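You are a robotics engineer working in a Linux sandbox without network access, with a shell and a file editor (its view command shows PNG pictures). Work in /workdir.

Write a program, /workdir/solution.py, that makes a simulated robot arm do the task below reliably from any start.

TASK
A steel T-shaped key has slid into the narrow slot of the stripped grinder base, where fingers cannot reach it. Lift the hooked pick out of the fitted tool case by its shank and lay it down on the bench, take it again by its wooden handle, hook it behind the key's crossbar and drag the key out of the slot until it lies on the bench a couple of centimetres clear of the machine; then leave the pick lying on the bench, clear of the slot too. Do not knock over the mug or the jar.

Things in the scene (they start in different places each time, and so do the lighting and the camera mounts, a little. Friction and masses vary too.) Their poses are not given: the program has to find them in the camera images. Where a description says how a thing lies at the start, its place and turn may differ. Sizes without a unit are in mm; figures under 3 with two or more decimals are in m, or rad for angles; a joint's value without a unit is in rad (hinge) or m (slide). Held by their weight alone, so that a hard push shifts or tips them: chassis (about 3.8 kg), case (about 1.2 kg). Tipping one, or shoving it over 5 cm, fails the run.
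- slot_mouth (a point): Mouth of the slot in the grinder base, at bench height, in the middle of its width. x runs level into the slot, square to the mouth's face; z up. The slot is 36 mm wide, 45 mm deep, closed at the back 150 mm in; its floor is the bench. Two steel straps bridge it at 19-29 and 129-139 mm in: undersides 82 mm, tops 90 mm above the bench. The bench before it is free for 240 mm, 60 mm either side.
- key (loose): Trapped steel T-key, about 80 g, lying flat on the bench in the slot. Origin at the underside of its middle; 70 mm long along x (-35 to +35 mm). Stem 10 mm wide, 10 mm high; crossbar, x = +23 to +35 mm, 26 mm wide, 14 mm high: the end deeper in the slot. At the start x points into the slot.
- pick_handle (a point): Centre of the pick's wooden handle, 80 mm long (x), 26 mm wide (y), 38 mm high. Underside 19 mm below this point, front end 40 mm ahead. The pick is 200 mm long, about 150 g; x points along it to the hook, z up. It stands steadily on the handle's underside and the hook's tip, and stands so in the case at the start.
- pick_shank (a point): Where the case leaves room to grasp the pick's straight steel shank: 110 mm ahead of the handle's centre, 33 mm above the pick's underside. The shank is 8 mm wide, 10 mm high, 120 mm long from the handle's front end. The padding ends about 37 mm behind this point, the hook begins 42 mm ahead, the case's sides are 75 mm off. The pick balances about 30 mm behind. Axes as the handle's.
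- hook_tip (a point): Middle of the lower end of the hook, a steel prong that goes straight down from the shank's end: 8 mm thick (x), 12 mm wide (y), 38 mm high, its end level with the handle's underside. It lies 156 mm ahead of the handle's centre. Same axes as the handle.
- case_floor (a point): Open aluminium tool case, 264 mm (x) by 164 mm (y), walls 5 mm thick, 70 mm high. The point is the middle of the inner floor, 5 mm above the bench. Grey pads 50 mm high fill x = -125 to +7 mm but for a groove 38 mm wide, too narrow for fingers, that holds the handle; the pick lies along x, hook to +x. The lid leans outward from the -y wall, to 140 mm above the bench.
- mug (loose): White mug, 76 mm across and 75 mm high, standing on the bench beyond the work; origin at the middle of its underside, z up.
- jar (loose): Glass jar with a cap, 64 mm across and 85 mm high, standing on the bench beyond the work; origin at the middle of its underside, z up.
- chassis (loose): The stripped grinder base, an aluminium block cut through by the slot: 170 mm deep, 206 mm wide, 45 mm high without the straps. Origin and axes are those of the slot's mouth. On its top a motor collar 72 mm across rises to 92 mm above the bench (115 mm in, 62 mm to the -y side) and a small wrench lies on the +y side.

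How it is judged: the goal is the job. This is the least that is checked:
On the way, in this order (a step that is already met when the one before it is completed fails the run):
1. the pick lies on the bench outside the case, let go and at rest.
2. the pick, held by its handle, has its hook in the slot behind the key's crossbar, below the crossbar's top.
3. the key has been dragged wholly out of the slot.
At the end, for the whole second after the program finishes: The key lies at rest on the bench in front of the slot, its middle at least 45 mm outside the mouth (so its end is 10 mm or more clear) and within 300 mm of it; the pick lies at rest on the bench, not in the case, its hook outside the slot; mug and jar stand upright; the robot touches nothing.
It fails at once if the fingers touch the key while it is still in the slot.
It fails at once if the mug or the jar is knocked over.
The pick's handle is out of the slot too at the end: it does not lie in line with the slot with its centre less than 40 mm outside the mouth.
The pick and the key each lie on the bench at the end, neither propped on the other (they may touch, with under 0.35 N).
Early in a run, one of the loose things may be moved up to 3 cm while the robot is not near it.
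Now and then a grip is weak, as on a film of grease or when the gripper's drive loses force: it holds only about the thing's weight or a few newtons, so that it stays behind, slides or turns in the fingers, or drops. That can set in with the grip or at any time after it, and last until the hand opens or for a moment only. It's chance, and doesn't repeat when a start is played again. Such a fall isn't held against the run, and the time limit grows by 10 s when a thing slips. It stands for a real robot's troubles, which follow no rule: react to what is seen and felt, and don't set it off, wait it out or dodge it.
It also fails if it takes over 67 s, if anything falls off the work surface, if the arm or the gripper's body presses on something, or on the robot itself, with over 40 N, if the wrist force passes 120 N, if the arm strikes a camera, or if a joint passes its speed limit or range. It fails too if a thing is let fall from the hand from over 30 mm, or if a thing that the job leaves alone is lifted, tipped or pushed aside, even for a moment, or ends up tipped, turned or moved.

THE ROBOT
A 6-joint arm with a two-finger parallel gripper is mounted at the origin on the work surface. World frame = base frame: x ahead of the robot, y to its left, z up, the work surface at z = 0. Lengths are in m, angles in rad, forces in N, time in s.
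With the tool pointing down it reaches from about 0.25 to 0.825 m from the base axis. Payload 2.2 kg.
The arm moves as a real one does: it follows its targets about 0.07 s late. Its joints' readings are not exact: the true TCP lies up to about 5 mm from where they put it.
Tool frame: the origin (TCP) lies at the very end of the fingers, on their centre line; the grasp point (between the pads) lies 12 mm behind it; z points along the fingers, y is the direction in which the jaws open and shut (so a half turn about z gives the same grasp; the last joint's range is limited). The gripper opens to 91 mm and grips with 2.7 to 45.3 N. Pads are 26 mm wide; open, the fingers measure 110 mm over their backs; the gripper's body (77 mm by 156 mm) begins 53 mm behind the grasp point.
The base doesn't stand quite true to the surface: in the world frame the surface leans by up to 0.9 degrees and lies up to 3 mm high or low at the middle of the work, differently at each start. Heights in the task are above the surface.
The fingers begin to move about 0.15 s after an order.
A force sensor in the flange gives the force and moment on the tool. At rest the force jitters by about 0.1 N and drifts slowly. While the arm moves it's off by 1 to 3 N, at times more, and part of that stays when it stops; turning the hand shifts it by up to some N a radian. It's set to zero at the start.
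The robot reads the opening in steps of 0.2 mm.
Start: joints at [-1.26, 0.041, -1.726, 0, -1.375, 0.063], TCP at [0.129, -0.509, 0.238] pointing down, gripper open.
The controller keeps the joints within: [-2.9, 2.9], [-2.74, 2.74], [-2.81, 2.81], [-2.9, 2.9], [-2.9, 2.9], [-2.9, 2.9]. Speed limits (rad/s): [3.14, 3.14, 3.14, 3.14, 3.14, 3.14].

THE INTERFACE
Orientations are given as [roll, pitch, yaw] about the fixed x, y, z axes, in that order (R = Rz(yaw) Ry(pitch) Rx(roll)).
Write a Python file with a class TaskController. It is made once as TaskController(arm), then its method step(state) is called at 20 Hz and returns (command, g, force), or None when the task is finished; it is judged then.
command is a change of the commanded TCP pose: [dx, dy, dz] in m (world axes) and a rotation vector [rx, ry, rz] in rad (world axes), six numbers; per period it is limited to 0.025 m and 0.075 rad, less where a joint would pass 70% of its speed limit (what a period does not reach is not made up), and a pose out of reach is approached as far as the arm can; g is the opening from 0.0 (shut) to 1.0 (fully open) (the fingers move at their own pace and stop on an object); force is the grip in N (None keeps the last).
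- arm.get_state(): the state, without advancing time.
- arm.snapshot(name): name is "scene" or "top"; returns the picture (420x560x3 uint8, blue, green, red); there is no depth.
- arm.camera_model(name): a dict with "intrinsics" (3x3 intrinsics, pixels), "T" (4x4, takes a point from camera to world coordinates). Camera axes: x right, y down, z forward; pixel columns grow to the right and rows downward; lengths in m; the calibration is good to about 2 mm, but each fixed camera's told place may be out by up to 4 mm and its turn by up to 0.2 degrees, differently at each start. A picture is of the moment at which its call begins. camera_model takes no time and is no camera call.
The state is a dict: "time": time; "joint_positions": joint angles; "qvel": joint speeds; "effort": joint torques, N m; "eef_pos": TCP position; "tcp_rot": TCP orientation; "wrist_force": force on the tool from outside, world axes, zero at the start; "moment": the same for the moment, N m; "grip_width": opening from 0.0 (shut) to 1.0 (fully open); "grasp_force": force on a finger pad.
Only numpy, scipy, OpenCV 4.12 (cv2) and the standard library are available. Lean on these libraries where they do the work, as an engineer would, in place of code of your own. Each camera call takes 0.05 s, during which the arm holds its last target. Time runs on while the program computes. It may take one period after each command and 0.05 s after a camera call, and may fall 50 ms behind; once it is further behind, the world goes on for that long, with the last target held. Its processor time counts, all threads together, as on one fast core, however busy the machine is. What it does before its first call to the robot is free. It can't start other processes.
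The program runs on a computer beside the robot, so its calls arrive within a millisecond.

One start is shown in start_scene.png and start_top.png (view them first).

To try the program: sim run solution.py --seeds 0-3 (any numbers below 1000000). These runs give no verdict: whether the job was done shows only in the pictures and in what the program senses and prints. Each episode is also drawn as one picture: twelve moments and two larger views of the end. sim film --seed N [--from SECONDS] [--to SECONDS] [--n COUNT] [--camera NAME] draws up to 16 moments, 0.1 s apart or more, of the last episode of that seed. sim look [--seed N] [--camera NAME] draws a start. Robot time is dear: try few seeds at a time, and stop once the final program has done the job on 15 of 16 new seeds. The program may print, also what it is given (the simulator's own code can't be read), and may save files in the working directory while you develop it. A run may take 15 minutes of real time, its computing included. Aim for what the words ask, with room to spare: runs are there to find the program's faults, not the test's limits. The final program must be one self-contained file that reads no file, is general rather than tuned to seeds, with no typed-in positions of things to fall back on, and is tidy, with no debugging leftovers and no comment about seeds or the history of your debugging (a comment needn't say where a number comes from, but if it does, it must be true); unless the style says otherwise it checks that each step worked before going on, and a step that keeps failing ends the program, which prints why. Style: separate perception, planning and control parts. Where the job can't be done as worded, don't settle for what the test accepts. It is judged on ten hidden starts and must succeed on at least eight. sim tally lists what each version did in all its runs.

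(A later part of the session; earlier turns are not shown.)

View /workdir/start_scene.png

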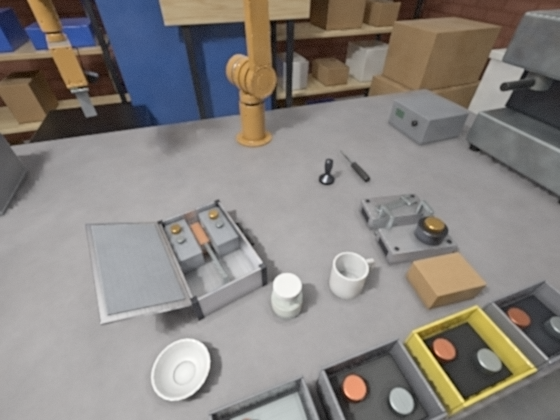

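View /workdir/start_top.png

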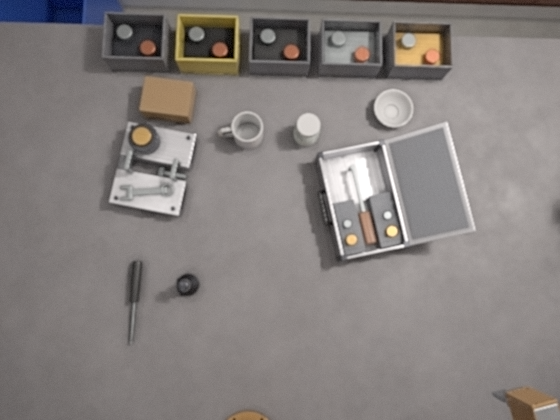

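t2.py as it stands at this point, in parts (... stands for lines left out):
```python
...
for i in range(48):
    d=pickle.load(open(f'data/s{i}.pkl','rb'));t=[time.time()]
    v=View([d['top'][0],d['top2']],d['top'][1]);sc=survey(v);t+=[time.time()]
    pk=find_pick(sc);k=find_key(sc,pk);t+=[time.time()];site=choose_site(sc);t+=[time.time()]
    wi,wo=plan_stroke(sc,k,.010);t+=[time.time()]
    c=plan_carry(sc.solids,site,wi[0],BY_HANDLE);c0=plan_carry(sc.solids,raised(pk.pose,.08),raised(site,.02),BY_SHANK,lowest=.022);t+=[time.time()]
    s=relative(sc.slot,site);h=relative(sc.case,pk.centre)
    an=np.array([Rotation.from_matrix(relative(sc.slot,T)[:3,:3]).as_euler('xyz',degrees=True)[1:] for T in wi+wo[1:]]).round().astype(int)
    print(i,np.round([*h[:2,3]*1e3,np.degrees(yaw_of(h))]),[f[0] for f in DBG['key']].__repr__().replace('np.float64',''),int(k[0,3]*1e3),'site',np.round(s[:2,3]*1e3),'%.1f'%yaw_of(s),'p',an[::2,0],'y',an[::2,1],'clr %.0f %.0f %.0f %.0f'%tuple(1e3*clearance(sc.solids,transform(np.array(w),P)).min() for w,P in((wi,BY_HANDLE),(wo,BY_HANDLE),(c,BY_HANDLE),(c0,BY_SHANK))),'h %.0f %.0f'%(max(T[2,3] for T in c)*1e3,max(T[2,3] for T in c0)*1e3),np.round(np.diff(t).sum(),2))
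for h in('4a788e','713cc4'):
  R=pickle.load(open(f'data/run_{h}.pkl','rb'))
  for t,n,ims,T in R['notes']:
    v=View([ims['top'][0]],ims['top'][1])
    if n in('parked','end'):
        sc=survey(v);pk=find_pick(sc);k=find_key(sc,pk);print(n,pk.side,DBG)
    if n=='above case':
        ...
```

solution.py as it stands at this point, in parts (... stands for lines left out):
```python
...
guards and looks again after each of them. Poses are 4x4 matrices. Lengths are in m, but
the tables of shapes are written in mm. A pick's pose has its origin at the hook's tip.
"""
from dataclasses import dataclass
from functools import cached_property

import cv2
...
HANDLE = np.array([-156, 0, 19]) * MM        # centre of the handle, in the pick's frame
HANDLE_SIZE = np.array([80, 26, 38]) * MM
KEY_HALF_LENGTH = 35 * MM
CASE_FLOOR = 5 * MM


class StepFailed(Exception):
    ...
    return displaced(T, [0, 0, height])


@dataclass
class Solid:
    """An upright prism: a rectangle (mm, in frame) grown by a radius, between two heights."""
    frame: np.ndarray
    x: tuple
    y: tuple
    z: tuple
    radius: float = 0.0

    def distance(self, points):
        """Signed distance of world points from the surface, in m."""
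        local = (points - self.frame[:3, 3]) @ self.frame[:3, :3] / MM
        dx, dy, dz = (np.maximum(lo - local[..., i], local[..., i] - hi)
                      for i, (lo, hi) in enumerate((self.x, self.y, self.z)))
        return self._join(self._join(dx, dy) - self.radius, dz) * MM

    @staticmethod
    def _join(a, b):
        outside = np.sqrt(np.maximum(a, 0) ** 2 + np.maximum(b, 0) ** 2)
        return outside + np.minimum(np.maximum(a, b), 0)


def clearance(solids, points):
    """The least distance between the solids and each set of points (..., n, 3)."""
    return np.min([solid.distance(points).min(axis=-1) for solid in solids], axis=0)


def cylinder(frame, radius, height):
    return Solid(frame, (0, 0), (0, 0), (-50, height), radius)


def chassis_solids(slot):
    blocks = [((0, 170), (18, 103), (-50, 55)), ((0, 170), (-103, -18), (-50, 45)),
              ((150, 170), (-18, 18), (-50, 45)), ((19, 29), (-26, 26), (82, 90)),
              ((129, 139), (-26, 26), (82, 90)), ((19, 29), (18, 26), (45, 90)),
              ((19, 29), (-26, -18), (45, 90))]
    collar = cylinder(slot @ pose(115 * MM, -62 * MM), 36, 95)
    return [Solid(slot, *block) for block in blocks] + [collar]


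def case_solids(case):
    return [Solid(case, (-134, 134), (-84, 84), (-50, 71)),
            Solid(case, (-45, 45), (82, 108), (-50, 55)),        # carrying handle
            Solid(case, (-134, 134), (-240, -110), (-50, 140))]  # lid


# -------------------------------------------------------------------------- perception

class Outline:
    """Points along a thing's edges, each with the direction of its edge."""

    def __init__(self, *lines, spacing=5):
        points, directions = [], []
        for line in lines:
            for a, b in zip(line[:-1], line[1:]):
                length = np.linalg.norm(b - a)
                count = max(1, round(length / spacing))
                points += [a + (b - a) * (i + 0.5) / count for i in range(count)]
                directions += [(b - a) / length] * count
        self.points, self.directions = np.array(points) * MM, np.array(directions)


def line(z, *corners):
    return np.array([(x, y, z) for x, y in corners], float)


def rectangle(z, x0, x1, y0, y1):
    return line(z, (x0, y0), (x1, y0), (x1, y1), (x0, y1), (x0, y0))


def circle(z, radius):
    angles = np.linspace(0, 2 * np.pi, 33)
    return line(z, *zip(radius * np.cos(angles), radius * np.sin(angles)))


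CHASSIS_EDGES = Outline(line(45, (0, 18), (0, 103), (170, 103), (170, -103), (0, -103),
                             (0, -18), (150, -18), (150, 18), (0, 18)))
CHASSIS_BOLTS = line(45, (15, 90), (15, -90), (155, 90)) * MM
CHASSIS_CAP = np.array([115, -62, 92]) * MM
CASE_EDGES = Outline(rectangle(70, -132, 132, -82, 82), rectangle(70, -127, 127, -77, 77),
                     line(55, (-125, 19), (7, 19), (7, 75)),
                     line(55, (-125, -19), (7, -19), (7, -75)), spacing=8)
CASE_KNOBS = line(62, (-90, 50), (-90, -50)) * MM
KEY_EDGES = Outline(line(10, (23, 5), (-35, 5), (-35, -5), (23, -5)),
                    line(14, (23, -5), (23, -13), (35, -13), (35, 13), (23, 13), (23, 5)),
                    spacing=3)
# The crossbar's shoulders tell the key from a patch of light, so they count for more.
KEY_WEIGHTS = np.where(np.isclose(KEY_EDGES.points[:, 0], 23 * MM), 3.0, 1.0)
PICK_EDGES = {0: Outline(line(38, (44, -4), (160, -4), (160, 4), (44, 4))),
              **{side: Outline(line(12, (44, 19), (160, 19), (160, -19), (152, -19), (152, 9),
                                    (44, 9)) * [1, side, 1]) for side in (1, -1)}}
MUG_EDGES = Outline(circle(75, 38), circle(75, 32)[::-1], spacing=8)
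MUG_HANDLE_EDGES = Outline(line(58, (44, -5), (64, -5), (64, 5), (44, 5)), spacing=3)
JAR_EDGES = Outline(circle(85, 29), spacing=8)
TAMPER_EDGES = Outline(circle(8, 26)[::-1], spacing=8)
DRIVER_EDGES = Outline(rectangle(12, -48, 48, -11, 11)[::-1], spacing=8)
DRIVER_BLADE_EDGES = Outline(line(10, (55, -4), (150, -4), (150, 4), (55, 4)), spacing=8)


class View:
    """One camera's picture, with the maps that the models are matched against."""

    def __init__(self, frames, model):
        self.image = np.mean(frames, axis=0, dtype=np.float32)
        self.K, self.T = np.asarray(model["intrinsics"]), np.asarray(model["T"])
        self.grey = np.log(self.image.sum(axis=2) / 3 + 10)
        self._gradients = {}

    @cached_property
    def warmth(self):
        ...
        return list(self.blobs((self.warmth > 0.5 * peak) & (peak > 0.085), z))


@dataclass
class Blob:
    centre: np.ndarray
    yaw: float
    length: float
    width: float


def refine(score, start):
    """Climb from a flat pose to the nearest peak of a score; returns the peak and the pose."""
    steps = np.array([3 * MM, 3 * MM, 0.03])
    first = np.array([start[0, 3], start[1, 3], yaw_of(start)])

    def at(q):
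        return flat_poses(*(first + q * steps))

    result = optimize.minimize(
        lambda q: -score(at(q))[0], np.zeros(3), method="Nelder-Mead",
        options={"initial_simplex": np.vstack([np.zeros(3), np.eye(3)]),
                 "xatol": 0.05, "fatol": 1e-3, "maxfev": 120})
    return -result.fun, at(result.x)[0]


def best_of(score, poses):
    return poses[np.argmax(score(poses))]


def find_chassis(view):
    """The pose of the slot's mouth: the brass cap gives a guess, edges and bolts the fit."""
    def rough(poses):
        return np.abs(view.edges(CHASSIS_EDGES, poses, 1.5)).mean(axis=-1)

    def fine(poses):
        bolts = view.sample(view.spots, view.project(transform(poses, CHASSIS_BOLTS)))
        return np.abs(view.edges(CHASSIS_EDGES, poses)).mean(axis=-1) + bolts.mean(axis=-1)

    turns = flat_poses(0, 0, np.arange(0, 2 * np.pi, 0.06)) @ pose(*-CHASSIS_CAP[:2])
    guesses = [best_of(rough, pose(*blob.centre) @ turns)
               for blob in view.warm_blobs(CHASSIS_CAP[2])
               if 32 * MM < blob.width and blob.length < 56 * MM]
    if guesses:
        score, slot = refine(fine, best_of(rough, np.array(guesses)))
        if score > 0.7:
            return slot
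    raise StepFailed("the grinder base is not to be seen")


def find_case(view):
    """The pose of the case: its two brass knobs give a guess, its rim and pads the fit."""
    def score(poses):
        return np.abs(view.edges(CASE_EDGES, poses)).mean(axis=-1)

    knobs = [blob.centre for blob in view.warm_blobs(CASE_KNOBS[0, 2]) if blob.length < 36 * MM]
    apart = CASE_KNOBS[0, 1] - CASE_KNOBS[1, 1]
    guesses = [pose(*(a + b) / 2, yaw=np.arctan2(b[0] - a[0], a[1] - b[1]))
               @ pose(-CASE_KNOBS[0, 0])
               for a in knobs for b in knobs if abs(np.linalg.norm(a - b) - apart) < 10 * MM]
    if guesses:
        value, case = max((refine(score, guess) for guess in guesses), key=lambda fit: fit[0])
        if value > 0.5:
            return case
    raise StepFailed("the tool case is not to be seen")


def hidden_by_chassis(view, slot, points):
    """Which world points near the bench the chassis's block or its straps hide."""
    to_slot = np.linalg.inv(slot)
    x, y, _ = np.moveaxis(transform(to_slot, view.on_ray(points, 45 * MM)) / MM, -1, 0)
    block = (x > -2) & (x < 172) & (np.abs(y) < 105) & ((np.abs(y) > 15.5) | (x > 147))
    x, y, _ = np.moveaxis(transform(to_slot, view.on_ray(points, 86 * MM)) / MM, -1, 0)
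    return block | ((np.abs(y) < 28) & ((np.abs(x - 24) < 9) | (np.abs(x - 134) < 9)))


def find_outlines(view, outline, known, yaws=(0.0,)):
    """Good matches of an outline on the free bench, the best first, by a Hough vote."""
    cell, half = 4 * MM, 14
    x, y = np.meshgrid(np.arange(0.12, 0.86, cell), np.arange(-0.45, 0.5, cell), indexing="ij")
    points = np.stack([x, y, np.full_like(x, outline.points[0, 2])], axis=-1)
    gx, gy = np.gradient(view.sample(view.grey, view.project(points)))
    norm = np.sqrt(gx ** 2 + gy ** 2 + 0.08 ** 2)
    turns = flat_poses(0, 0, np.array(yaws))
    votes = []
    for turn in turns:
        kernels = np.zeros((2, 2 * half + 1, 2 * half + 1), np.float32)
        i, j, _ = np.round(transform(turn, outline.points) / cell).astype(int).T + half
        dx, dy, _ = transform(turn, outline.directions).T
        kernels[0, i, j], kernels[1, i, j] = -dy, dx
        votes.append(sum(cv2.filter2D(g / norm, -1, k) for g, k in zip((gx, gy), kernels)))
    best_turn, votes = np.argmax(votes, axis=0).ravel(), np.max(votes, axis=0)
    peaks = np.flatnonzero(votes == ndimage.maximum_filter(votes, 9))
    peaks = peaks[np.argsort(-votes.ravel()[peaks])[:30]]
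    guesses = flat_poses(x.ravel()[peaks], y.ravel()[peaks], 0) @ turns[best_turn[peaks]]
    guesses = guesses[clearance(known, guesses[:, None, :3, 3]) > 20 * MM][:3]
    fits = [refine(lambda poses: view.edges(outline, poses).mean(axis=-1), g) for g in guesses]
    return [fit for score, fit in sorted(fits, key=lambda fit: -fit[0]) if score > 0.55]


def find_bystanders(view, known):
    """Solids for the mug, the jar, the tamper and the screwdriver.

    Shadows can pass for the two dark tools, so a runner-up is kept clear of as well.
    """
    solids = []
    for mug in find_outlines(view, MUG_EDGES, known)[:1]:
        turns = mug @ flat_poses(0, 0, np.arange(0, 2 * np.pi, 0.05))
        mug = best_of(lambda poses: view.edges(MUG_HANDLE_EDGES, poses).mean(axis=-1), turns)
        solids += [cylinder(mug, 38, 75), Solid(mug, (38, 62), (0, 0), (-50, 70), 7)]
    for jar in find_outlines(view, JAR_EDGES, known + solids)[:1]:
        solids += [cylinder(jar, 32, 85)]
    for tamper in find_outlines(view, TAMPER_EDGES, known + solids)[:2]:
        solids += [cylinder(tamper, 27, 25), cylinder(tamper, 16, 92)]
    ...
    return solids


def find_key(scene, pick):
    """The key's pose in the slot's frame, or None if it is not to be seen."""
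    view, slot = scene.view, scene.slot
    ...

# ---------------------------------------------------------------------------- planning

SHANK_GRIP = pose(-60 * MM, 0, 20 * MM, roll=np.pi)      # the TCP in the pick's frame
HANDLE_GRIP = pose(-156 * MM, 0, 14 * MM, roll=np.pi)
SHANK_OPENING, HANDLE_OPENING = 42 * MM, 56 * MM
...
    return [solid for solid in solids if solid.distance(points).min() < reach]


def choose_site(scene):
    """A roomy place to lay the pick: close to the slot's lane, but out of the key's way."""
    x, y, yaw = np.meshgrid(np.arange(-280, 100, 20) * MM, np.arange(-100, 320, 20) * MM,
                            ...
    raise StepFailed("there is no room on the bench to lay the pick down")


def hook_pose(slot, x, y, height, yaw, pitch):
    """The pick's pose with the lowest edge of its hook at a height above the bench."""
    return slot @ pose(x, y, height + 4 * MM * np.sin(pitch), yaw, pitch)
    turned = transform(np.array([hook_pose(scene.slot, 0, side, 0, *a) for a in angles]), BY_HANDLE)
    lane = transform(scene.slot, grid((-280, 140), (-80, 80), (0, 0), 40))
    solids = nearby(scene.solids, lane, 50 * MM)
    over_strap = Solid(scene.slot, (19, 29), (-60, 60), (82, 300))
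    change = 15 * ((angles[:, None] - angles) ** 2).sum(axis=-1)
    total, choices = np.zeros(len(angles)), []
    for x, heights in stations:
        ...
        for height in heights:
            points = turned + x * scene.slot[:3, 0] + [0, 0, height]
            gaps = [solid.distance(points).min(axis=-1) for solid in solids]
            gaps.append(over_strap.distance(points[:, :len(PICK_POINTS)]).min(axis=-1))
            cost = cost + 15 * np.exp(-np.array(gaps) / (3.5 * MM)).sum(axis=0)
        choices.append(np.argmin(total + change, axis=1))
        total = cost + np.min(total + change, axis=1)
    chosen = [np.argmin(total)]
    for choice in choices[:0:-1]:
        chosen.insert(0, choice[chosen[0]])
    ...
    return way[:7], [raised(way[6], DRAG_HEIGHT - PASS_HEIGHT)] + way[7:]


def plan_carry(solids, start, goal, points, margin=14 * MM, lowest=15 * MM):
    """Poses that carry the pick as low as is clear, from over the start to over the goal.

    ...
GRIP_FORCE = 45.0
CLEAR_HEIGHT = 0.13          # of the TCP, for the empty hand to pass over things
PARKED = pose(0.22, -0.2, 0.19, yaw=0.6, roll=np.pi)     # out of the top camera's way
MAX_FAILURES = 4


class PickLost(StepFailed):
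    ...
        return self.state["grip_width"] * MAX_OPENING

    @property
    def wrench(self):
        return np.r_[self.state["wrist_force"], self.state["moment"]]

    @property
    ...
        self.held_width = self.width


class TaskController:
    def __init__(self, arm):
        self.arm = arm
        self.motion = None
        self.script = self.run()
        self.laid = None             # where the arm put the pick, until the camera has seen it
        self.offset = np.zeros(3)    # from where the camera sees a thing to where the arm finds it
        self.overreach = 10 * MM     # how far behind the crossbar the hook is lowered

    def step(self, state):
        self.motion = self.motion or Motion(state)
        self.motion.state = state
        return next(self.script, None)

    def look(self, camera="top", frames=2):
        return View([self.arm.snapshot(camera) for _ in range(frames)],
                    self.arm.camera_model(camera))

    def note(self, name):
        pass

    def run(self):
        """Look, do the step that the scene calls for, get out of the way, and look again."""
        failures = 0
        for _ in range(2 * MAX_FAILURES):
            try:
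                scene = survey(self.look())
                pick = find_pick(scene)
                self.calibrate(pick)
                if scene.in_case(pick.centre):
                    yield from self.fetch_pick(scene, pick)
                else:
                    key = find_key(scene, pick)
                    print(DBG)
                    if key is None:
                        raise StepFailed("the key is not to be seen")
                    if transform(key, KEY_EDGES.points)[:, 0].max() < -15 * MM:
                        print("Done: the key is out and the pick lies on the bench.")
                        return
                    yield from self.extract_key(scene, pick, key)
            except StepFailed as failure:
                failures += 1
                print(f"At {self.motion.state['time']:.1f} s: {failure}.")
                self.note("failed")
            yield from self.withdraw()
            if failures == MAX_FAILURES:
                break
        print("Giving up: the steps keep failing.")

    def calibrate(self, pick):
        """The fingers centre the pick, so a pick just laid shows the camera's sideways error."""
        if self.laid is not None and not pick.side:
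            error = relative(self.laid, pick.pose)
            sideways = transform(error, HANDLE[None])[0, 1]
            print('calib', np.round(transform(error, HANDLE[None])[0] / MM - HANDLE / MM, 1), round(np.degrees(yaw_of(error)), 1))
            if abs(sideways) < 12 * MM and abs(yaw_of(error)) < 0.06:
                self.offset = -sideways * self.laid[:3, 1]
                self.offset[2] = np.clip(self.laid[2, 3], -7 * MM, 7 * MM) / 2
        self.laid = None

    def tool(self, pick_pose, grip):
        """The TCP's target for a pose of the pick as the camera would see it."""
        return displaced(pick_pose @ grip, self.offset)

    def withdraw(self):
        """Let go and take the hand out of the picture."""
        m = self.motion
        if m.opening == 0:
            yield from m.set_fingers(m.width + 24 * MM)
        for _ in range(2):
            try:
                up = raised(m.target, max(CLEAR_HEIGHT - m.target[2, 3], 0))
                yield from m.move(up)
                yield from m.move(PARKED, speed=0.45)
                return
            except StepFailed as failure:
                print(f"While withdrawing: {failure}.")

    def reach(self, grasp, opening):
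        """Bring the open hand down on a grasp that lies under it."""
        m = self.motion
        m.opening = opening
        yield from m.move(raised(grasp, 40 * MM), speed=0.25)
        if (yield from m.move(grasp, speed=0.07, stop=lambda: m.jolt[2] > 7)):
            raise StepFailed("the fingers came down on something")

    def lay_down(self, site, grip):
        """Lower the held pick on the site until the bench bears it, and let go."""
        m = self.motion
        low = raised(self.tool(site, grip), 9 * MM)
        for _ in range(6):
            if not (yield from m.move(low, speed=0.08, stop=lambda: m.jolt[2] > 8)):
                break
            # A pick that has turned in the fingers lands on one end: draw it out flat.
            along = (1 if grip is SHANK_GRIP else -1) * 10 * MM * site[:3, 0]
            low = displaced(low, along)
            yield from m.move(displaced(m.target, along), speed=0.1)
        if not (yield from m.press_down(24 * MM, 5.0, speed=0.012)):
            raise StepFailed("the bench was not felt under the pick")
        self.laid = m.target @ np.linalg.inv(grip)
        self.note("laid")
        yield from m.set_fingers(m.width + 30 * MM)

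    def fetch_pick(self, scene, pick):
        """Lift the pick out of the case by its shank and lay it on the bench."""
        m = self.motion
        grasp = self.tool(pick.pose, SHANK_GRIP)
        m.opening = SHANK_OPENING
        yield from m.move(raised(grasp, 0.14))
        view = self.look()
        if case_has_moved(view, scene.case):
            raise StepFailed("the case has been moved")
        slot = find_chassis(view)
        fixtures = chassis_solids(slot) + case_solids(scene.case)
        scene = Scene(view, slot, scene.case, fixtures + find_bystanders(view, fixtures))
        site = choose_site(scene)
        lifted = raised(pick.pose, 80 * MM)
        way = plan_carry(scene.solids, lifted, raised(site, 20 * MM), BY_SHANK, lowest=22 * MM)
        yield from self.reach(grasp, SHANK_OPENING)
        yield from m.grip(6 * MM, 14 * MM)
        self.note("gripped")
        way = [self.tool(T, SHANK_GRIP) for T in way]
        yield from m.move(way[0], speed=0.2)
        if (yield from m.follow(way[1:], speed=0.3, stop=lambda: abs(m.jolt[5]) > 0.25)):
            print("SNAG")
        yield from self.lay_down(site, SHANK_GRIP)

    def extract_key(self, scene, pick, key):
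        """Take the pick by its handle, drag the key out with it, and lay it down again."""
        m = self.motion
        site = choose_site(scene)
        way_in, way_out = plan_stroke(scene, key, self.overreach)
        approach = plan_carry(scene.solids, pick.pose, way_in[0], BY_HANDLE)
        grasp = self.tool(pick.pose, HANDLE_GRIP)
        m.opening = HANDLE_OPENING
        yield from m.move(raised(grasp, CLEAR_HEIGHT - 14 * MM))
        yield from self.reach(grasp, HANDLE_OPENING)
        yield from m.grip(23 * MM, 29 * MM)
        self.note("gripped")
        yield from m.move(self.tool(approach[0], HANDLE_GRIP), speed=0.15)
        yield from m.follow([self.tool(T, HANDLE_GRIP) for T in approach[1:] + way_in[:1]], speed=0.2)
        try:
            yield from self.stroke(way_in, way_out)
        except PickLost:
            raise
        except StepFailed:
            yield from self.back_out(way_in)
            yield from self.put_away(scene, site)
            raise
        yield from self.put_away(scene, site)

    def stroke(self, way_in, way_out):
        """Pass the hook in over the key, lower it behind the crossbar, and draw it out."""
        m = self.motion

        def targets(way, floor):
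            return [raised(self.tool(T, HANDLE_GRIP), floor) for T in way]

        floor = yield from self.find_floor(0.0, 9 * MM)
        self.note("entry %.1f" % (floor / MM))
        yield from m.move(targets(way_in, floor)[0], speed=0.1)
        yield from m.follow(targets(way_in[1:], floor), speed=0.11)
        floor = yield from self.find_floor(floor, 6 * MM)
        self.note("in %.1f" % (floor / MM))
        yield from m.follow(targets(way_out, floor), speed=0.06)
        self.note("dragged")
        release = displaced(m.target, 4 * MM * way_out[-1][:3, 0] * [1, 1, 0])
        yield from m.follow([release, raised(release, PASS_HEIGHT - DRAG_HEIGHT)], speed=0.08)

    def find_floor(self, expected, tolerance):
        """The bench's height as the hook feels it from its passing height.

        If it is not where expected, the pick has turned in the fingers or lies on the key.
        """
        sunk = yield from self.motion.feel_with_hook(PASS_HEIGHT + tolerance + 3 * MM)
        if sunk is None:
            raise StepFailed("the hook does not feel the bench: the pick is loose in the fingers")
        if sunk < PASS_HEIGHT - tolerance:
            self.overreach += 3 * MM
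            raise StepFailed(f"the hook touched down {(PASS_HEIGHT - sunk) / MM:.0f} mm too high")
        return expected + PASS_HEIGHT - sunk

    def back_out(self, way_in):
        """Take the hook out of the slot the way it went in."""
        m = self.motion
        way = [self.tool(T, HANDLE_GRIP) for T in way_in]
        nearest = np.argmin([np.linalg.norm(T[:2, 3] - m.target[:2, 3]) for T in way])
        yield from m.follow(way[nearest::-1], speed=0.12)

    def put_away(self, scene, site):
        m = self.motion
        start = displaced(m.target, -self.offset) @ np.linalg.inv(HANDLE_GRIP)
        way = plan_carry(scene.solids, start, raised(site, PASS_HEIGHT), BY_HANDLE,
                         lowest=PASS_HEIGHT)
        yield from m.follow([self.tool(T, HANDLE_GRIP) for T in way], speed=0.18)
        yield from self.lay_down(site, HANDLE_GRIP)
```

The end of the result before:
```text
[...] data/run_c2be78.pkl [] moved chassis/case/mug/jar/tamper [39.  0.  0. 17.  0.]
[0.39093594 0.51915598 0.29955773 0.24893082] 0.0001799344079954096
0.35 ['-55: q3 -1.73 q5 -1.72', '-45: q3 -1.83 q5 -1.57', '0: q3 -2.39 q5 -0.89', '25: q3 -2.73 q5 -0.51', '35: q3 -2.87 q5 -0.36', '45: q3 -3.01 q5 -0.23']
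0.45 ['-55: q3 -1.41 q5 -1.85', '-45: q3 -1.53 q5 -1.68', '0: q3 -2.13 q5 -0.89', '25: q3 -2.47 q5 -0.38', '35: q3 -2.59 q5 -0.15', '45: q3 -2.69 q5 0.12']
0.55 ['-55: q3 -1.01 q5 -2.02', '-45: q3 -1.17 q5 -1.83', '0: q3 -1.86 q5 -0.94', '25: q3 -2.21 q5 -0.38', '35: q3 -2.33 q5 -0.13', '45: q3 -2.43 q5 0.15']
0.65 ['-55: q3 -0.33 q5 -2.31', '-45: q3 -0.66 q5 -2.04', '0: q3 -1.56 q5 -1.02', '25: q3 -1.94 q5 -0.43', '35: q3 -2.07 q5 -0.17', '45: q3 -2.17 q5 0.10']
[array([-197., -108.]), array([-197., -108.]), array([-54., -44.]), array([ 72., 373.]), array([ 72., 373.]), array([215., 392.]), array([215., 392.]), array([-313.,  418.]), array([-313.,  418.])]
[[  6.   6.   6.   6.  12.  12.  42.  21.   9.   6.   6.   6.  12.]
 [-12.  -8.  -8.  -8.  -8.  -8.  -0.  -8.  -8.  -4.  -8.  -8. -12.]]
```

```bash
cd /workdir; cat > t4.py <<'E'
from solution import *
import pickle,glob
np.set_printoptions(linewidth=200,precision=2,suppress=True)
for f in sorted(glob.glob('data/run_*.pkl')):
    R=pickle.load(open(f,'rb'));L=[l[0] for l in R['log']]
    if len(R['views'])<4: continue
    V=[View([v[2]],v[3]) for v in R['views']];c=find_case(V[0]);fx=chassis_solids(find_chassis(V[0]))+case_solids(c)
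    B=[find_bystanders(v,fx) for v in V[:3]]
    mv=[max(np.linalg.norm(B[0][i].frame[:2,3]-b[i].frame[:2,3]) for i in(0,2))*1e3 for b in B[1:]]
    t=np.array([s['time'] for s in L]);W=np.array([np.r_[s['wrist_force'],s['moment']] for s in L]);J=0*W;tr=W[0].copy()
    for i in range(len(W)):J[i]=W[i]-tr;tr+=.15*J[i]
    N=R['notes'];k=(t>N[0][0]+.3)&(t<N[1][0]-1.3)
    s='%s moved %s t=%.1f carry jolt %s'%(f[9:15],np.round(mv),R['views'][1][0],abs(J[k]).max(0))
    for a,b in zip(N,N[1:]):
        if a[1].startswith('entry') and b[1].startswith('in'):
            my=np.array([Rotation.from_euler('xyz',x['tcp_rot']).as_matrix()[:,1]@x['moment'] for x in L])
            base=np.median(my[(t>a[0]-1.2)&(t<a[0]-.5)]);k=(t>a[0]+.4)&(t<b[0]-.8)
            s+='\n   ins '+' '.join('%d'%v for v in (my[k]-base)*100)+'  F %.1f Mz %.2f'%(np.linalg.norm(J[k][4:,:3],axis=1).max(),abs(J[k,5]).max())
    print(s)
E
OMP_NUM_THREADS=1 python3 t4.py
```

```text
11a640 moved [17. 17.] t=1.8 carry jolt [1.98 3.64 3.33 0.11 0.07 0.04]
   ins 1 1 -12 -6 -2 0 1 0 0 0 0 0 0 0 1 0 0 0 0 0 0 0 0 0 0 7 11 5 -2 -2 -1 0 0 0 0 0 0 0 0  F 1.6 Mz 0.02
32029c moved [29. 28.] t=1.9 carry jolt [2.87 3.09 3.05 0.23 0.1  0.02]
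   ins -1 -10 -5 -2 1 0 0 0 0 1 0 0 0 0 0 0 0 0 0 0 0 0 0 7 11 5 -1 -1 0 0 0 0 0 0 0 0  F 2.0 Mz 0.02
4d8e9f moved [372.  23.] t=2.0 carry jolt [2.53 2.18 3.3  0.13 0.07 0.05]
   ins -4 -13 -5 0 -1 2 2 -2 -3 0 0 0 -1 -1 -2 0 -3 0 2 -2 0 6 8 3 -3 -3 -1 -1 -2 -2 0 1 -1  F 2.4 Mz 0.04
81704b moved [22. 22.] t=2.0 carry jolt [1.98 3.48 2.56 0.23 0.09 0.02]
   ins -1 -9 -3 0 0 -4 -3 0 -3 1 3 1 3 22 -4 2 0 2 3 2 6 6 6 6 6 11 17 14 6 7 8 9 9 7 8 8 8 9 9 9  F 2.5 Mz 0.02
938866 moved [ 0. 24.] t=1.9 carry jolt [2.06 2.79 2.22 0.24 0.07 0.02]
   ins -5 -10 -6 -2 0 1 0 0 0 -1 0 -1 0 1 0 -1 -1 0 0 0 -1 0 4 8 5 -2 -1 -1 -1 -1 0 -1 -2 -2 0  F 2.1 Mz 0.01
93bf15 moved [ 0. 20.] t=1.9 carry jolt [1.67 2.19 2.33 0.15 0.1  0.02]
   ins 0 0 -12 -6 -4 0 1 0 0 0 0 0 0 0 0 0 1 0 0 0 0 0 0 0 6 13 5 -1 -1 0 0 0 1 0 0 0 0  F 2.3 Mz 0.01
a9627a moved [ 0. 18.] t=1.8 carry jolt [2.48 3.1  2.14 0.21 0.07 0.02]
   ins -8 -6 -4 1 0 0 1 1 0 0 0 -1 2 0 0 0 0 0 1 0 1 0 0 6 10 7 -1 0 0 1 0 0 0 0 0 1 0  F 2.0 Mz 0.02
b3d52d moved [24. 24.] t=2.0 carry jolt [2.55 2.56 2.58 0.18 0.11 0.03]
   ins 0 -12 -6 -2 0 0 1 1 2 0 1 0 1 0 1 0 0 0 0 1 1 1 0 6 12 5 -3 0 2 2 1 0 1 0 0 0 0 0  F 2.1 Mz 0.01
b88010 moved [415.  20.] t=2.1 carry jolt [2.47 2.98 2.32 0.1  0.06 0.07]
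   ins -2 -6 -10 -5 0 0 0 0 0 -1 -1 -1 0 0 0 -2 -1 0 0 1 0 0 -2 0 -2 6 11 3 -4 -3 -1 0 -3 -2 -1 0 -1 0 0  F 2.0 Mz 0.02
c2be78 moved [ 0. 17.] t=2.1 carry jolt [1.9  2.35 2.77 0.18 0.09 0.04]
```

```bash
cd /workdir; python3 - <<'E'
s=open('p1.py').read()
s=s.replace("from dataclasses import dataclass\n","from collections import deque\nfrom dataclasses import dataclass, replace\n")
s=s.replace("CASE_FLOOR = 5 * MM\n","CASE_FLOOR, CASE_PADS = 5 * MM, 55 * MM      # heights above the bench\n")
a=s.index('def find_key(')
s=s[:a]+'''@dataclass
class Scene:
    view: View
    slot: np.ndarray
    case: np.ndarray
    fixtures: list
    bystanders: list

    @property
    def solids(self):
        return self.fixtures + self.bystanders

    def in_case(self, T):
        return case_solids(self.case)[0].distance(T[:3, 3]) < 0


def survey(view):
    """The chassis, the case and everything else that the tool has to stay clear of."""
    slot, case = find_chassis(view), find_case(view)
    fixtures = chassis_solids(slot) + case_solids(case)
    return Scene(view, slot, case, fixtures, find_bystanders(view, fixtures))


def case_has_moved(view, case):
    """Compares the case's edges with its known pose; works with the arm over a part of it."""
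    x, y = np.meshgrid(*2 * [np.arange(-32, 33, 2) * MM])
    scores = np.abs(view.edges(CASE_EDGES, case @ flat_poses(x, y, 0), 1.0)).mean(axis=-1)
    far = np.hypot(x, y).ravel() > 6 * MM
    return scores[far].max() > scores[~far].max() + 0.05


@dataclass
class Pick:
    pose: np.ndarray         # as if it stood upright, with its handle where the handle is
    side: int = 0            # 0 if it stands; +1 or -1 if it has fallen over to +y or -y
    in_groove: bool = False

    @property
    def solid(self):
        return Solid(self.pose, (-196, 4), (-13, 13), (-50, 38), 6 * abs(self.side))


def find_pick(scene):
    """The pick: its wooden handle gives place and heading, its shank the end and the side."""
    view, fits = scene.view, []
    for blob in view.warm_blobs(0.0):
        if not (55 * MM < blob.length < 105 * MM and 15 * MM < blob.width < 58 * MM):
            continue
        sight, base = np.r_[blob.centre, 0], 0.0
        top = pose(*view.on_ray(sight, CASE_FLOOR + HANDLE_SIZE[2])[:2], yaw=blob.yaw)
        if scene.in_case(top):
            local = relative(scene.case, top)
            x, y = local[:2, 3]
            if x < -30 * MM and abs(y) < 11 * MM and abs(local[1, 0]) < 0.12:
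                centre = scene.case @ pose(x, np.clip(y, -2 * MM, 2 * MM), CASE_FLOOR)
                return Pick(centre @ pose(-HANDLE[0]), in_groove=True)
            base = CASE_PADS
        camera = relative(top, view.T)[:3, 3]
        for side, outline in PICK_EDGES.items():
            width, height = HANDLE_SIZE[[2, 1] if side else [1, 2]]
            middle = view.on_ray(sight, base + 0.6 * height)
            turns = blob.yaw + np.add.outer([0, np.pi], np.linspace(-0.05, 0.05, 11))
            poses = pose(z=base) @ flat_poses(*middle[:2], turns)
            scores = np.abs(view.edges(outline, poses)).mean(axis=-1)
            seen_width = blob.width * (1 - (base + height) / camera[2])
            misfit = abs(seen_width - width - height * abs(camera[1] / camera[2])) / HANDLE_SIZE[1]
            fits.append((scores.max() - misfit,
                         Pick(poses[scores.argmax()] @ pose(-HANDLE[0]), side)))
            if blob.centre[0] > 0.3: DBG['pick%d' % side] = '%.2f %.2f' % (scores.max(), misfit)
    score, pick = max(fits, key=lambda fit: fit[0], default=(0, None))
    if score < 0.15:
        raise StepFailed("the pick is not to be seen")
    return pick


def find_key(scene, pick, dragged):
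    """The key's pose in the slot's frame. Unless it has been dragged, it is likely inside."""
    view, slot = scene.view, scene.slot

    def seen(poses):
        return ~hidden_by_chassis(view, slot, transform(poses, KEY_EDGES.points))

    def inside(poses):       # there the key is brighter than the shaded floor
        weights = seen(poses) * KEY_WEIGHTS
        return (view.edges(KEY_EDGES, poses) * weights).sum(axis=-1) / (weights.sum(axis=-1) + 8)

    def outside(poses):
        edges = view.edges(KEY_EDGES, poses) * seen(poses)
        return np.maximum(edges, -0.6 * edges).mean(axis=-1)

    inner = slot @ flat_poses(*np.meshgrid(np.arange(-5, 112, 2.5) * MM, np.arange(-5, 6, 2.5) * MM,
                                           [-0.1, 0, 0.1]))
    outer = slot @ flat_poses(*np.meshgrid(np.arange(-130, -5, 4) * MM, np.arange(-40, 41, 4) * MM,
                                           np.linspace(-1, 1, 13)))
    spine = transform(outer, line(5, (-30, 0), (0, 0), (30, 0)) * MM)
    outer = outer[clearance(scene.solids + [pick.solid], spine) > 2 * MM]
    score_in, key_in = refine(inside, best_of(inside, inner))
    score_out, key_out = refine(outside, best_of(outside, outer))
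    DBG['key'] = ['%.2f %s %.2f' % (f[0], np.round(relative(slot, f[1])[:2, 3] / MM), yaw_of(relative(slot, f[1]))) for f in ((score_in, key_in), (score_out, key_out))]
    if score_out > max(0.5, score_in + (-0.05 if dragged else 0.12)):
        return relative(slot, key_out)
    if score_in > 0.36:
        return relative(slot, key_in)
    raise StepFailed("the key is not to be seen")


DBG = {}
'''
open('p1.py','w').write(s)

s=open('p2.py').read()
s=s.replace("SHANK_GRIP = pose(-60 * MM","SHANK_GRIP = pose(-56 * MM")
a=s.index('def choose_site');b=s.index('def hook_pose')
s=s[:a]+'''def choose_site(scene, points=SITE_POINTS, nearest=0.32):
    """A roomy place to lay the pick: close to the slot's lane, but out of the key's way."""
    x, y, yaw = np.meshgrid(np.arange(-280, 100, 20) * MM, np.arange(-100, 320, 20) * MM,
                            [0, 0.25, -0.25, 0.5, -0.5, -0.9, -1.4])
    sites = scene.slot @ flat_poses(x, y, yaw)
    ends = np.array([[0, 0, 0], HANDLE])
    at = transform(sites, ends)
    cost = np.linalg.norm(at - transform(scene.slot @ pose(-KEY_GAP), ends), axis=-1).sum(axis=-1)
    cost += 0.25 * np.abs(yaw.ravel())
    solids = scene.solids + [Solid(scene.slot, (-105, 0), (-15, 15), (-50, 14))]
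    usable = ((at[..., 0] > nearest) & (np.linalg.norm(at, axis=-1) < 0.72)).all(axis=-1)
    usable &= clearance(solids, at) > 25 * MM
    sites = sites[usable][np.argsort(cost[usable])]
    for margin in 30 * MM, 14 * MM:
        for batch in np.array_split(sites, len(sites) // 40 + 1):
            free = clearance(solids, transform(batch, points)) > margin
            if free.any():
                return batch[np.argmax(free)]
    raise StepFailed("there is no room on the bench to lay the pick down")


def allow_for_nudges(scene):
    """The scene with the mug and the jar grown by as far as they may yet be moved."""
    return replace(scene, bystanders=[replace(solid, radius=solid.radius + 30 * solid.loose)
                                      for solid in scene.bystanders])


def shank_grasp(scene, pick):
    """As near to the pick's balance point as the fingers get without meeting the padding."""
    along = relative(scene.case, pick.pose @ SHANK_GRIP)[0, 3]
    return pick.pose @ pose(max(31 * MM - along, 0)) @ SHANK_GRIP


def righting_poses(side, outward):
    """TCP poses in a fallen pick's frame: one to pinch its hook, and one rolled to stand it up.

    The jaws close along the pick, so the hand can lean either way about it. It leans far
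    only towards outward (+1 or -1: the side away from the base), where the wrist has room.
    """
    lean = np.radians(58 if side == outward else 26)
    hand = pose(yaw=outward * np.pi / 2, roll=np.pi)
    from_tip = 25 * MM - 13 * MM * np.cos(lean) - 9 * MM * np.tan(lean)
    height = 13 * MM * np.sin(lean)
    pinch = pose(0, side * (from_tip - 19 * MM), height, pitch=0.05) @ pose(roll=-side * lean)
    stood = pose(0, 0, 12 * MM, pitch=-0.015) @ pose(roll=side * (np.radians(85) - lean))
    return pinch @ hand, stood @ hand


def righting_points(side, outward):
    """Points on the hand and the wrist at both ends of the roll."""
    wrist = [grid((-28, 28), (-78, 78), (-125, -125), 40), grid((-28, 28), (0, 0), (-240, -150), 56),
             grid((-50, 50), (-110, 110), (-270, -270), 100)]
    hand = np.vstack([hand_points(np.eye(4), SHANK_OPENING), *wrist])
    return np.vstack([transform(T, hand) for T in righting_poses(side, outward)])


'''+s[b:]
s=s.replace('''    over_strap = Solid(scene.slot, (19, 29), (-60, 60), (82, 300))
''','')
s=s.replace('''            gaps.append(over_strap.distance(points[:, :len(PICK_POINTS)]).min(axis=-1))
            cost = cost + 15 * np.exp(-np.array(gaps) / (3.5 * MM)).sum(axis=0)
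''','''            cost = cost + 15 * np.exp(-np.array(gaps) / (3.5 * MM)).sum(axis=0)
            at_strap = height + 38 * MM / np.cos(angles[:, 1]) + (x - 15 * MM) * np.tan(angles[:, 1])
            cost[at_strap > 78 * MM] = np.inf
''')
a=s.index('class TaskController')
s=s[:a]+'''class TaskController:
    def __init__(self, arm):
        self.arm = arm
        self.motion = None
        self.script = self.run()
        self.laid = None             # where the arm put the pick, until the camera has seen it
        self.offset = np.zeros(3)    # from where the camera sees a thing to where the arm finds it
        self.overreach = 10 * MM     # how far behind the crossbar the hook is lowered
        self.droop_limit = 0.055     # N m of the hook's weight taken off the hand
        self.dragged = False

    def step(self, state):
        self.motion = self.motion or Motion(state)
        self.motion.state = state
        return next(self.script, None)

    def look(self, camera="top", frames=2):
        return View([self.arm.snapshot(camera) for _ in range(frames)],
                    self.arm.camera_model(camera))

    def note(self, name):
        pass

    def run(self):
        """Look, do the step that the scene calls for, get out of the way, and look again."""
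        failures = 0
        for _ in range(MAX_ROUNDS):
            try:
                action = self.next_action(survey(self.look()))
                if action is None:
                    print("Done: the key is out of the slot and the pick lies on the bench.")
                    return
                yield from action
            except StepFailed as failure:
                failures += 1
                print(f"At {self.motion.state['time']:.1f} s: {failure}.")
                self.note("failed")
            yield from self.withdraw()
            if failures == MAX_FAILURES:
                break
        print("Giving up: the steps keep failing.")

    def next_action(self, scene):
        """The step that the scene calls for, or None if the job is done."""
        pick = find_pick(scene)
        self.calibrate(pick)
        if pick.in_groove:
            return self.fetch_pick(allow_for_nudges(scene), pick)
        if pick.pose[2, 3] > 0:
            return self.move_pick(scene, pick, choose_site(scene))
        in_slot = Solid(scene.slot, (0, 150), (-18, 18), (-50, 45))
        if clearance([in_slot], transform(pick.pose, PICK_POINTS)) < 5 * MM:
            return self.move_pick(scene, pick, choose_site(scene))
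        key = find_key(scene, pick, self.dragged)
        print(DBG)
        key_points = transform(key, KEY_EDGES.points)
        if key_points[:, 0].max() > -15 * MM:
            return self.stand_pick_up(scene, pick) if pick.side else self.extract_key(scene, pick, key)
        if clearance([pick.solid], transform(scene.slot, key_points)) < 0:
            return self.move_pick(scene, pick, choose_site(scene))
        return None

    def calibrate(self, pick):
        """The fingers centre the pick, so a pick just laid shows the camera's sideways error."""
        if self.laid is not None and not pick.side:
            error = relative(self.laid, pick.pose)
            sideways = transform(error, HANDLE[None])[0, 1]
            print('calib', np.round(transform(error, HANDLE[None])[0] / MM - HANDLE / MM, 1), round(np.degrees(yaw_of(error)), 1))
            if abs(sideways) < 14 * MM and abs(yaw_of(error)) < 0.06:
                self.offset = -sideways * self.laid[:3, 1] * [1, 1, 0]
        self.laid = None

    def target(self, T):
        """The TCP's target for a pose worked out from the pictures."""
        return displaced(T, self.offset)

    def withdraw(self):
        """Let go, back off along the fingers, and take the hand out of the picture."""
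        m = self.motion
        if m.opening == 0:
            yield from m.set_fingers(m.width + 24 * MM)
        for _ in range(2):
            try:
                back = m.target @ pose(z=-40 * MM)
                yield from m.follow([back, raised(back, max(CLEAR_HEIGHT - back[2, 3], 0))])
                yield from m.move(PARKED, speed=0.45)
                return
            except StepFailed as failure:
                print(f"While withdrawing: {failure}.")

    def hover(self, grasp, opening, height=CLEAR_HEIGHT):
        self.motion.opening = opening
        yield from self.motion.move(raised(grasp, height - grasp[2, 3]))

    def reach(self, grasp):
        """Bring the open hand down on a grasp. Returns True if it was stopped on the way."""
        m = self.motion
        yield from m.move(raised(grasp, 40 * MM), speed=0.25)
        return (yield from m.move(grasp, speed=0.07, stop=lambda: m.jolt[2] > 7))

    def lay_down(self, site, grip):
        """Lower the held pick on the site until the bench bears it, and let go."""
        m = self.motion
        low = raised(self.target(site @ grip), 9 * MM)
        for _ in range(6):
            if not (yield from m.move(low, speed=0.08, stop=lambda: m.jolt[2] > 8)):
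                break
            # A pick that has turned in the fingers lands on one end: draw it out flat.
            along = (1 if grip is SHANK_GRIP else -1) * 12 * MM * site[:3, 0]
            low = displaced(low, along)
            yield from m.move(displaced(m.target, along), speed=0.1)
        if not (yield from m.press_down(26 * MM, 5.0, speed=0.012)):
            raise StepFailed("the bench was not felt under the pick")
        self.laid = m.target @ np.linalg.inv(grip)
        self.note("laid")
        yield from m.set_fingers(m.width + 30 * MM)

    def put_away(self, scene, site, lowest=PASS_HEIGHT):
        """Carry the pick to the site by its handle and lay it down."""
        m = self.motion
        start = displaced(m.target, -self.offset) @ np.linalg.inv(HANDLE_GRIP)
        way = plan_carry(scene.solids, start, raised(site, PASS_HEIGHT), BY_HANDLE, lowest)
        yield from m.follow([self.target(T @ HANDLE_GRIP) for T in way], speed=0.18)
        yield from self.lay_down(site, HANDLE_GRIP)

    def fetch_pick(self, scene, pick):
        """Lift the pick out of the case by its shank and lay it on the bench."""
        m = self.motion
        grasp, site = self.target(shank_grasp(scene, pick)), choose_site(scene)
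        way = plan_carry(scene.solids, raised(pick.pose, 80 * MM), raised(site, 22 * MM),
                         BY_SHANK, 22 * MM)
        way = [self.target(T @ SHANK_GRIP) for T in way]
        yield from self.hover(grasp, SHANK_OPENING, 0.165)
        if case_has_moved(self.look(), scene.case):
            raise StepFailed("the case has been moved")
        if (yield from self.reach(grasp)):
            self.offset = self.offset + 6 * MM * pick.pose[:3, 0]
            raise StepFailed("the fingers came down on the case's padding")
        yield from m.grip(6 * MM, 14 * MM)
        self.note("gripped")

        def over_groove():
            return np.linalg.norm(m.target[:2, 3] - grasp[:2, 3]) < 70 * MM

        def trouble():       # a pick that hangs down from the fingers catches and twists them
            return abs(m.jolt[5]) > 0.18 or m.grip_is_weak and over_groove()

        lifted = raised(grasp, way[0][2, 3] - grasp[2, 3])
        if ((yield from m.move(lifted, speed=0.2, stop=trouble))
                or (yield from m.follow(way[1:], speed=0.25, stop=trouble))):
            if over_groove():
                yield from m.move(raised(grasp, m.target[2, 3] - grasp[2, 3]), speed=0.2)
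                yield from m.move(grasp, speed=0.08, stop=lambda: m.jolt[2] > 8)
                raise StepFailed("the grip on the shank gave way, so the pick was put back")
            print("The pick has turned in the fingers: taking it over the top.")
            yield from m.move(raised(m.target, HANGING_HEIGHT - m.target[2, 3]), speed=0.25)
            yield from m.move(raised(way[-1], HANGING_HEIGHT - way[-1][2, 3]), speed=0.3)
        yield from self.lay_down(site, SHANK_GRIP)

    def move_pick(self, scene, pick, site):
        """Take a pick that has dropped in an awkward place to the site, whichever way up it is."""
        m = self.motion
        grasp = self.target(raised(pick.pose @ HANDLE_GRIP, -6 * MM * abs(pick.side)))
        yield from self.hover(grasp, 68 * MM, 0.165)
        if (yield from self.reach(grasp)):
            yield from m.move(raised(m.target, 2 * MM))
        yield from m.grip(18 * MM, 47 * MM)
        yield from m.move(raised(m.target, 26 * MM), speed=0.1)
        inside = relative(scene.slot, pick.pose)[:2, 3]
        if 0 < inside[0] < 150 * MM and abs(inside[1]) < 25 * MM:
            yield from m.move(displaced(m.target, -(inside[0] + 15 * MM) * scene.slot[:3, 0]),
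                              speed=0.08)
        yield from self.put_away(scene, site)

    def stand_pick_up(self, scene, pick):
        """Pinch the hook of a pick that lies on its side and roll it upright."""
        m = self.motion
        outward = 1 if pick.pose[:2, 1] @ pick.pose[:2, 3] > 0 else -1
        room = clearance(scene.solids, transform(pick.pose, righting_points(pick.side, outward)))
        if room < 8 * MM or np.linalg.norm(pick.pose[:2, 3]) < 0.37:
            points = np.vstack([SITE_POINTS, righting_points(pick.side, -1)])
            yield from self.move_pick(scene, pick, choose_site(scene, points, nearest=0.38))
            return
        pinch, stood = (self.target(pick.pose @ T) for T in righting_poses(pick.side, outward))
        yield from self.hover(pinch, 34 * MM)
        yield from m.move(raised(pinch, 11 * MM), speed=0.15)
        if not (yield from m.press_down(22 * MM, 3.0, speed=0.015)):
            raise StepFailed("the bench was not felt beside the hook")
        yield from m.move(raised(m.target, 1 * MM))
        bench = m.target[2, 3] - pinch[2, 3]
        yield from m.grip(6 * MM, 13 * MM)
        self.note("pinched")
        yield from m.follow([raised(m.target, 18 * MM), raised(stood, bench + 14 * MM)], speed=0.3)
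        self.note("rolled")
        yield from m.press_down(30 * MM, 3.0, speed=0.018)
        self.note("stood")
        yield from m.set_fingers(34 * MM)

    def extract_key(self, scene, pick, key):
        """Take the pick by its handle, drag the key out with it, and lay it down again."""
        m = self.motion
        site = choose_site(scene)
        way_in, way_out = plan_stroke(scene, key, self.overreach)
        approach = plan_carry(scene.solids, pick.pose, way_in[0], BY_HANDLE, 15 * MM)
        approach, way_in, way_out = ([self.target(T @ HANDLE_GRIP) for T in way]
                                     for way in (approach, way_in, way_out))
        grasp = self.target(pick.pose @ HANDLE_GRIP)
        yield from self.hover(grasp, HANDLE_OPENING)
        if (yield from self.reach(grasp)):
            raise StepFailed("the fingers came down on something beside the handle")
        yield from m.grip(23 * MM, 29 * MM)
        self.note("gripped")
        try:
            yield from m.move(approach[0], speed=0.15)
            yield from m.follow(approach[1:] + way_in[:1], speed=0.2)
            yield from self.stroke(way_in, way_out)
        except PickLost:
            raise
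        except StepFailed:
            yield from self.put_away(scene, site)
            raise
        yield from self.put_away(scene, site)

    def stroke(self, way_in, way_out):
        """Pass the hook in over the key, lower it behind the crossbar, and draw it out."""
        m = self.motion
        floor = yield from self.find_floor(10 * MM)
        self.note("entry %.1f" % (floor / MM))
        way_in = [raised(T, floor) for T in way_in]
        yield from m.move(way_in[0], speed=0.1)
        try:
            yield from self.pass_in(way_in)
            floor += yield from self.find_floor(6 * MM)
        except PickLost:
            raise
        except StepFailed:
            self.overreach += 3 * MM
            nearest = np.argmin([np.linalg.norm(T[:2, 3] - m.target[:2, 3]) for T in way_in])
            yield from m.follow(way_in[nearest::-1], speed=0.12)
            raise
        self.note("in %.1f" % (floor / MM))
        self.dragged = True
        yield from m.follow([raised(T, floor) for T in way_out], speed=0.06)
        self.note("dragged")
        clear = displaced(m.target, 4 * MM * m.target[:3, 0] * [1, 1, 0])
        yield from m.follow([clear, raised(clear, PASS_HEIGHT - DRAG_HEIGHT)], speed=0.08)

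    def pass_in(self, way_in):
        """Slide the hook in, stopping before it can push the key deeper or the chassis away."""
        m = self.motion
        m.trend = yield from m.steady_wrench()
        unloading = deque([0.0] * 3, maxlen=3)

        def trouble():
            unloading.append(m.jolt[3:] @ m.target[:3, 1])
            return (m.grip_is_weak or min(unloading) > self.droop_limit
                    or np.linalg.norm(m.jolt[:3]) > 6 or abs(m.jolt[5]) > 0.25)

        if (yield from m.follow(way_in[1:], speed=0.1, acceleration=0.3, stop=trouble)):
            self.droop_limit *= 2
            raise StepFailed("the hook drooped or caught on its way in")

    def find_floor(self, tolerance):
        """How much higher than expected the hook, from its passing height, feels the bench.

        If that is much, the pick has turned in the fingers or the hook is on top of the key.
        """
        sunk = yield from self.motion.feel_with_hook(PASS_HEIGHT + tolerance + 2 * MM)
        if sunk is None:
            yield from self.motion.move(raised(self.motion.target, PASS_HEIGHT + tolerance))
            raise StepFailed("the hook does not feel the bench: the pick is loose in the fingers")
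        if sunk < PASS_HEIGHT - tolerance:
            raise StepFailed(f"the hook touched down {(PASS_HEIGHT - sunk) / MM:.0f} mm too high")
        return PASS_HEIGHT - sunk
'''
s=s.replace("points, margin=14 * MM, lowest=15 * MM):","points, lowest, margin=14 * MM):")
s=s.replace("MAX_FAILURES = 4\n","MAX_ROUNDS, MAX_FAILURES = 9, 4\n").replace("PARKED =","HANGING_HEIGHT = 0.235       # of the TCP, for a pick that hangs from it to do so\nPARKED =",1)
s=s.replace('''    @property
    def wrench(self):''','''    @property
    def grip_is_weak(self):
        return self.state["grasp_force"] < 0.6 * GRIP_FORCE

    @property
    def wrench(self):''')
open('p2.py','w').write(s)
s=open('p1.py').read()
s=s.replace("    radius: float = 0.0\n","    radius: float = 0.0\n    loose: bool = False\n").replace('''def cylinder(frame, radius, height):
    return Solid(frame, (0, 0), (0, 0), (-50, height), radius)''','''def cylinder(frame, radius, height, loose=False):
    return Solid(frame, (0, 0), (0, 0), (-50, height), radius, loose)''').replace("cylinder(mug, 38, 75), Solid(mug, (38, 62), (0, 0), (-50, 70), 7)","cylinder(mug, 38, 75, True), Solid(mug, (38, 62), (0, 0), (-50, 70), 7, True)").replace("cylinder(jar, 32, 85)","cylinder(jar, 32, 85, True)")
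open('p1.py','w').write(s)
t=open('t2.py').read()
t=t[:t.index("for h in(")].replace("find_key(sc,pk)","find_key(sc,pk,False)").replace("site,wi[0],BY_HANDLE)","site,wi[0],BY_HANDLE,.015)").replace("c0=plan_carry(sc.solids,raised(pk.pose,.08),raised(site,.02)","s2=allow_for_nudges(sc);site0=choose_site(s2);c0=plan_carry(s2.solids,raised(pk.pose,.08),raised(site0,.02)").replace("pk.centre","pk.pose").replace("[f[0] for f in DBG['key']].__repr__().replace('np.float64','')","[f[:4] for f in DBG['key']]")
t+='''
R=pickle.load(open('data/run_c2be78.pkl','rb'));v=R['views'][2];sc=survey(View([v[2]],v[3]));k=find_key(sc,find_pick(sc),0);wi,wo=plan_stroke(sc,k,.01)
print(np.array([Rotation.from_matrix(relative(sc.slot,T)[:3,:3]).as_euler('xyz',degrees=True)[1:] for T in wi+wo[1:]]).round().T)
for w in (wi,wo):print(np.round(1e3*np.array([[s.distance(transform(T,BY_HANDLE)).min() for T in w] for s in sc.solids if s.distance(transform(np.array(w),BY_HANDLE)).min()<.012])))
'''
open('t2.py','w').write(t)
E
cat p1.py p2.py > solution.py; cat solution.py tail.py > dev.py; OMP_NUM_THREADS=1 python3 t2.py | grep -v "h 2[12] 8" | cut -c1-330
```

```text
1 [82.  0.  0.] ['0.59', '0.48'] 46 site [-40.  80.] -0.2 p [30 21 12  9 15 27 30] y [0 0 0 0 0 0 0] clr 10 11 13 15 h 31 86 0.48
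5 [88. -1.  0.] ['0.68', '0.45'] 44 site [-20. 140.] 0.2 p [6 6 6 9 9 9 9] y [0 0 0 0 0 0 0] clr 11 12 14 15 h 31 86 0.46
10 [86. -0. -0.] ['0.58', '0.39'] 51 site [-20. 140.] 0.0 p [ 6  6  6 12  9  9 12] y [-12   0  -4  -4  -4   0 -12] clr 5 9 14 15 h 47 86 0.44
11 [84. -2.  0.] ['0.72', '0.54'] 43 site [-40. -80.] -0.0 p [12  9 12 12 21 18 12] y [0 0 0 0 0 0 0] clr 6 11 16 15 h 23 86 0.41
26 [83. -1.  0.] ['0.65', '0.26'] 56 site [-40.  80.] -0.3 p [33 24 12  6 15 27 33] y [0 0 0 0 0 0 0] clr 11 8 14 15 h 39 86 0.47
27 [88. -1. -0.] ['0.74', '0.33'] 59 site [-20. 280.] 0.2 p [27 15  6  6 12 21 27] y [0 0 0 0 0 0 0] clr 8 7 15 15 h 71 86 0.51
28 [85. -1.  0.] ['0.75', '0.43'] 42 site [-40.  80.] -0.0 p [9 6 6 6 9 9 9] y [0 0 0 0 0 0 0] clr 12 12 15 15 h 23 86 0.46
29 [90. -2.  0.] ['0.77', '0.39'] 44 site [  0. 140.] 0.0 p [6 6 6 6 6 6 6] y [0 0 0 0 0 0 0] clr 10 10 17 15 h 63 86 0.48
33 [88. -2. -0.] ['0.67', '0.40'] 52 site [-40.  80.] 0.0 p [9 6 6 6 6 6 6] y [0 0 0 0 0 0 0] clr 11 11 15 15 h 23 86 0.45
42 [86. -1.  0.] ['0.56', '0.44'] 42 site [  0. 140.] -0.0 p [33 27 21 12 21 33 36] y [-4  0  0  0  0  0 -4] clr 6 10 12 15 h 39 86 0.45
46 [81. -1. -0.] ['0.72', '0.39'] 58 site [-40.  80.] -0.0 p [9 6 6 6 6 6 9] y [-8  0  0  0  0  0 -8] clr 9 8 14 15 h 23 86 0.45
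[[  6.   6.   6.   6.  12.  12.  12.   6.   6.   6.   6.   6.  12.]
 [-12.  -8.  -8.  -8.  -8.  -8.  -8.  -8.  -8.  -4.  -8.  -8. -12.]]
[[19. 14. 13. 10. 11. 11. 10.]
 [18. 10. 10. 10.  9.  9.  9.]
 [38. 25. 22. 20. 13.  9.  5.]
 [34. 18. 14. 13. 10.  7.  5.]
 [34. 15.  9. 14. 16. 19. 22.]
 [12. 13. 16. 16. 11.  6.  8.]]
[[ 2.  4.  7. 13. 13. 14. 19.]
 [ 9.  9.  9. 10.  9.  9. 15.]
 [ 5.  7. 10. 15. 14. 20. 34.]
 [22. 20. 17. 13. 10. 18. 33.]
 [ 8.  5. 11. 10. 16. 13. 12.]]
```

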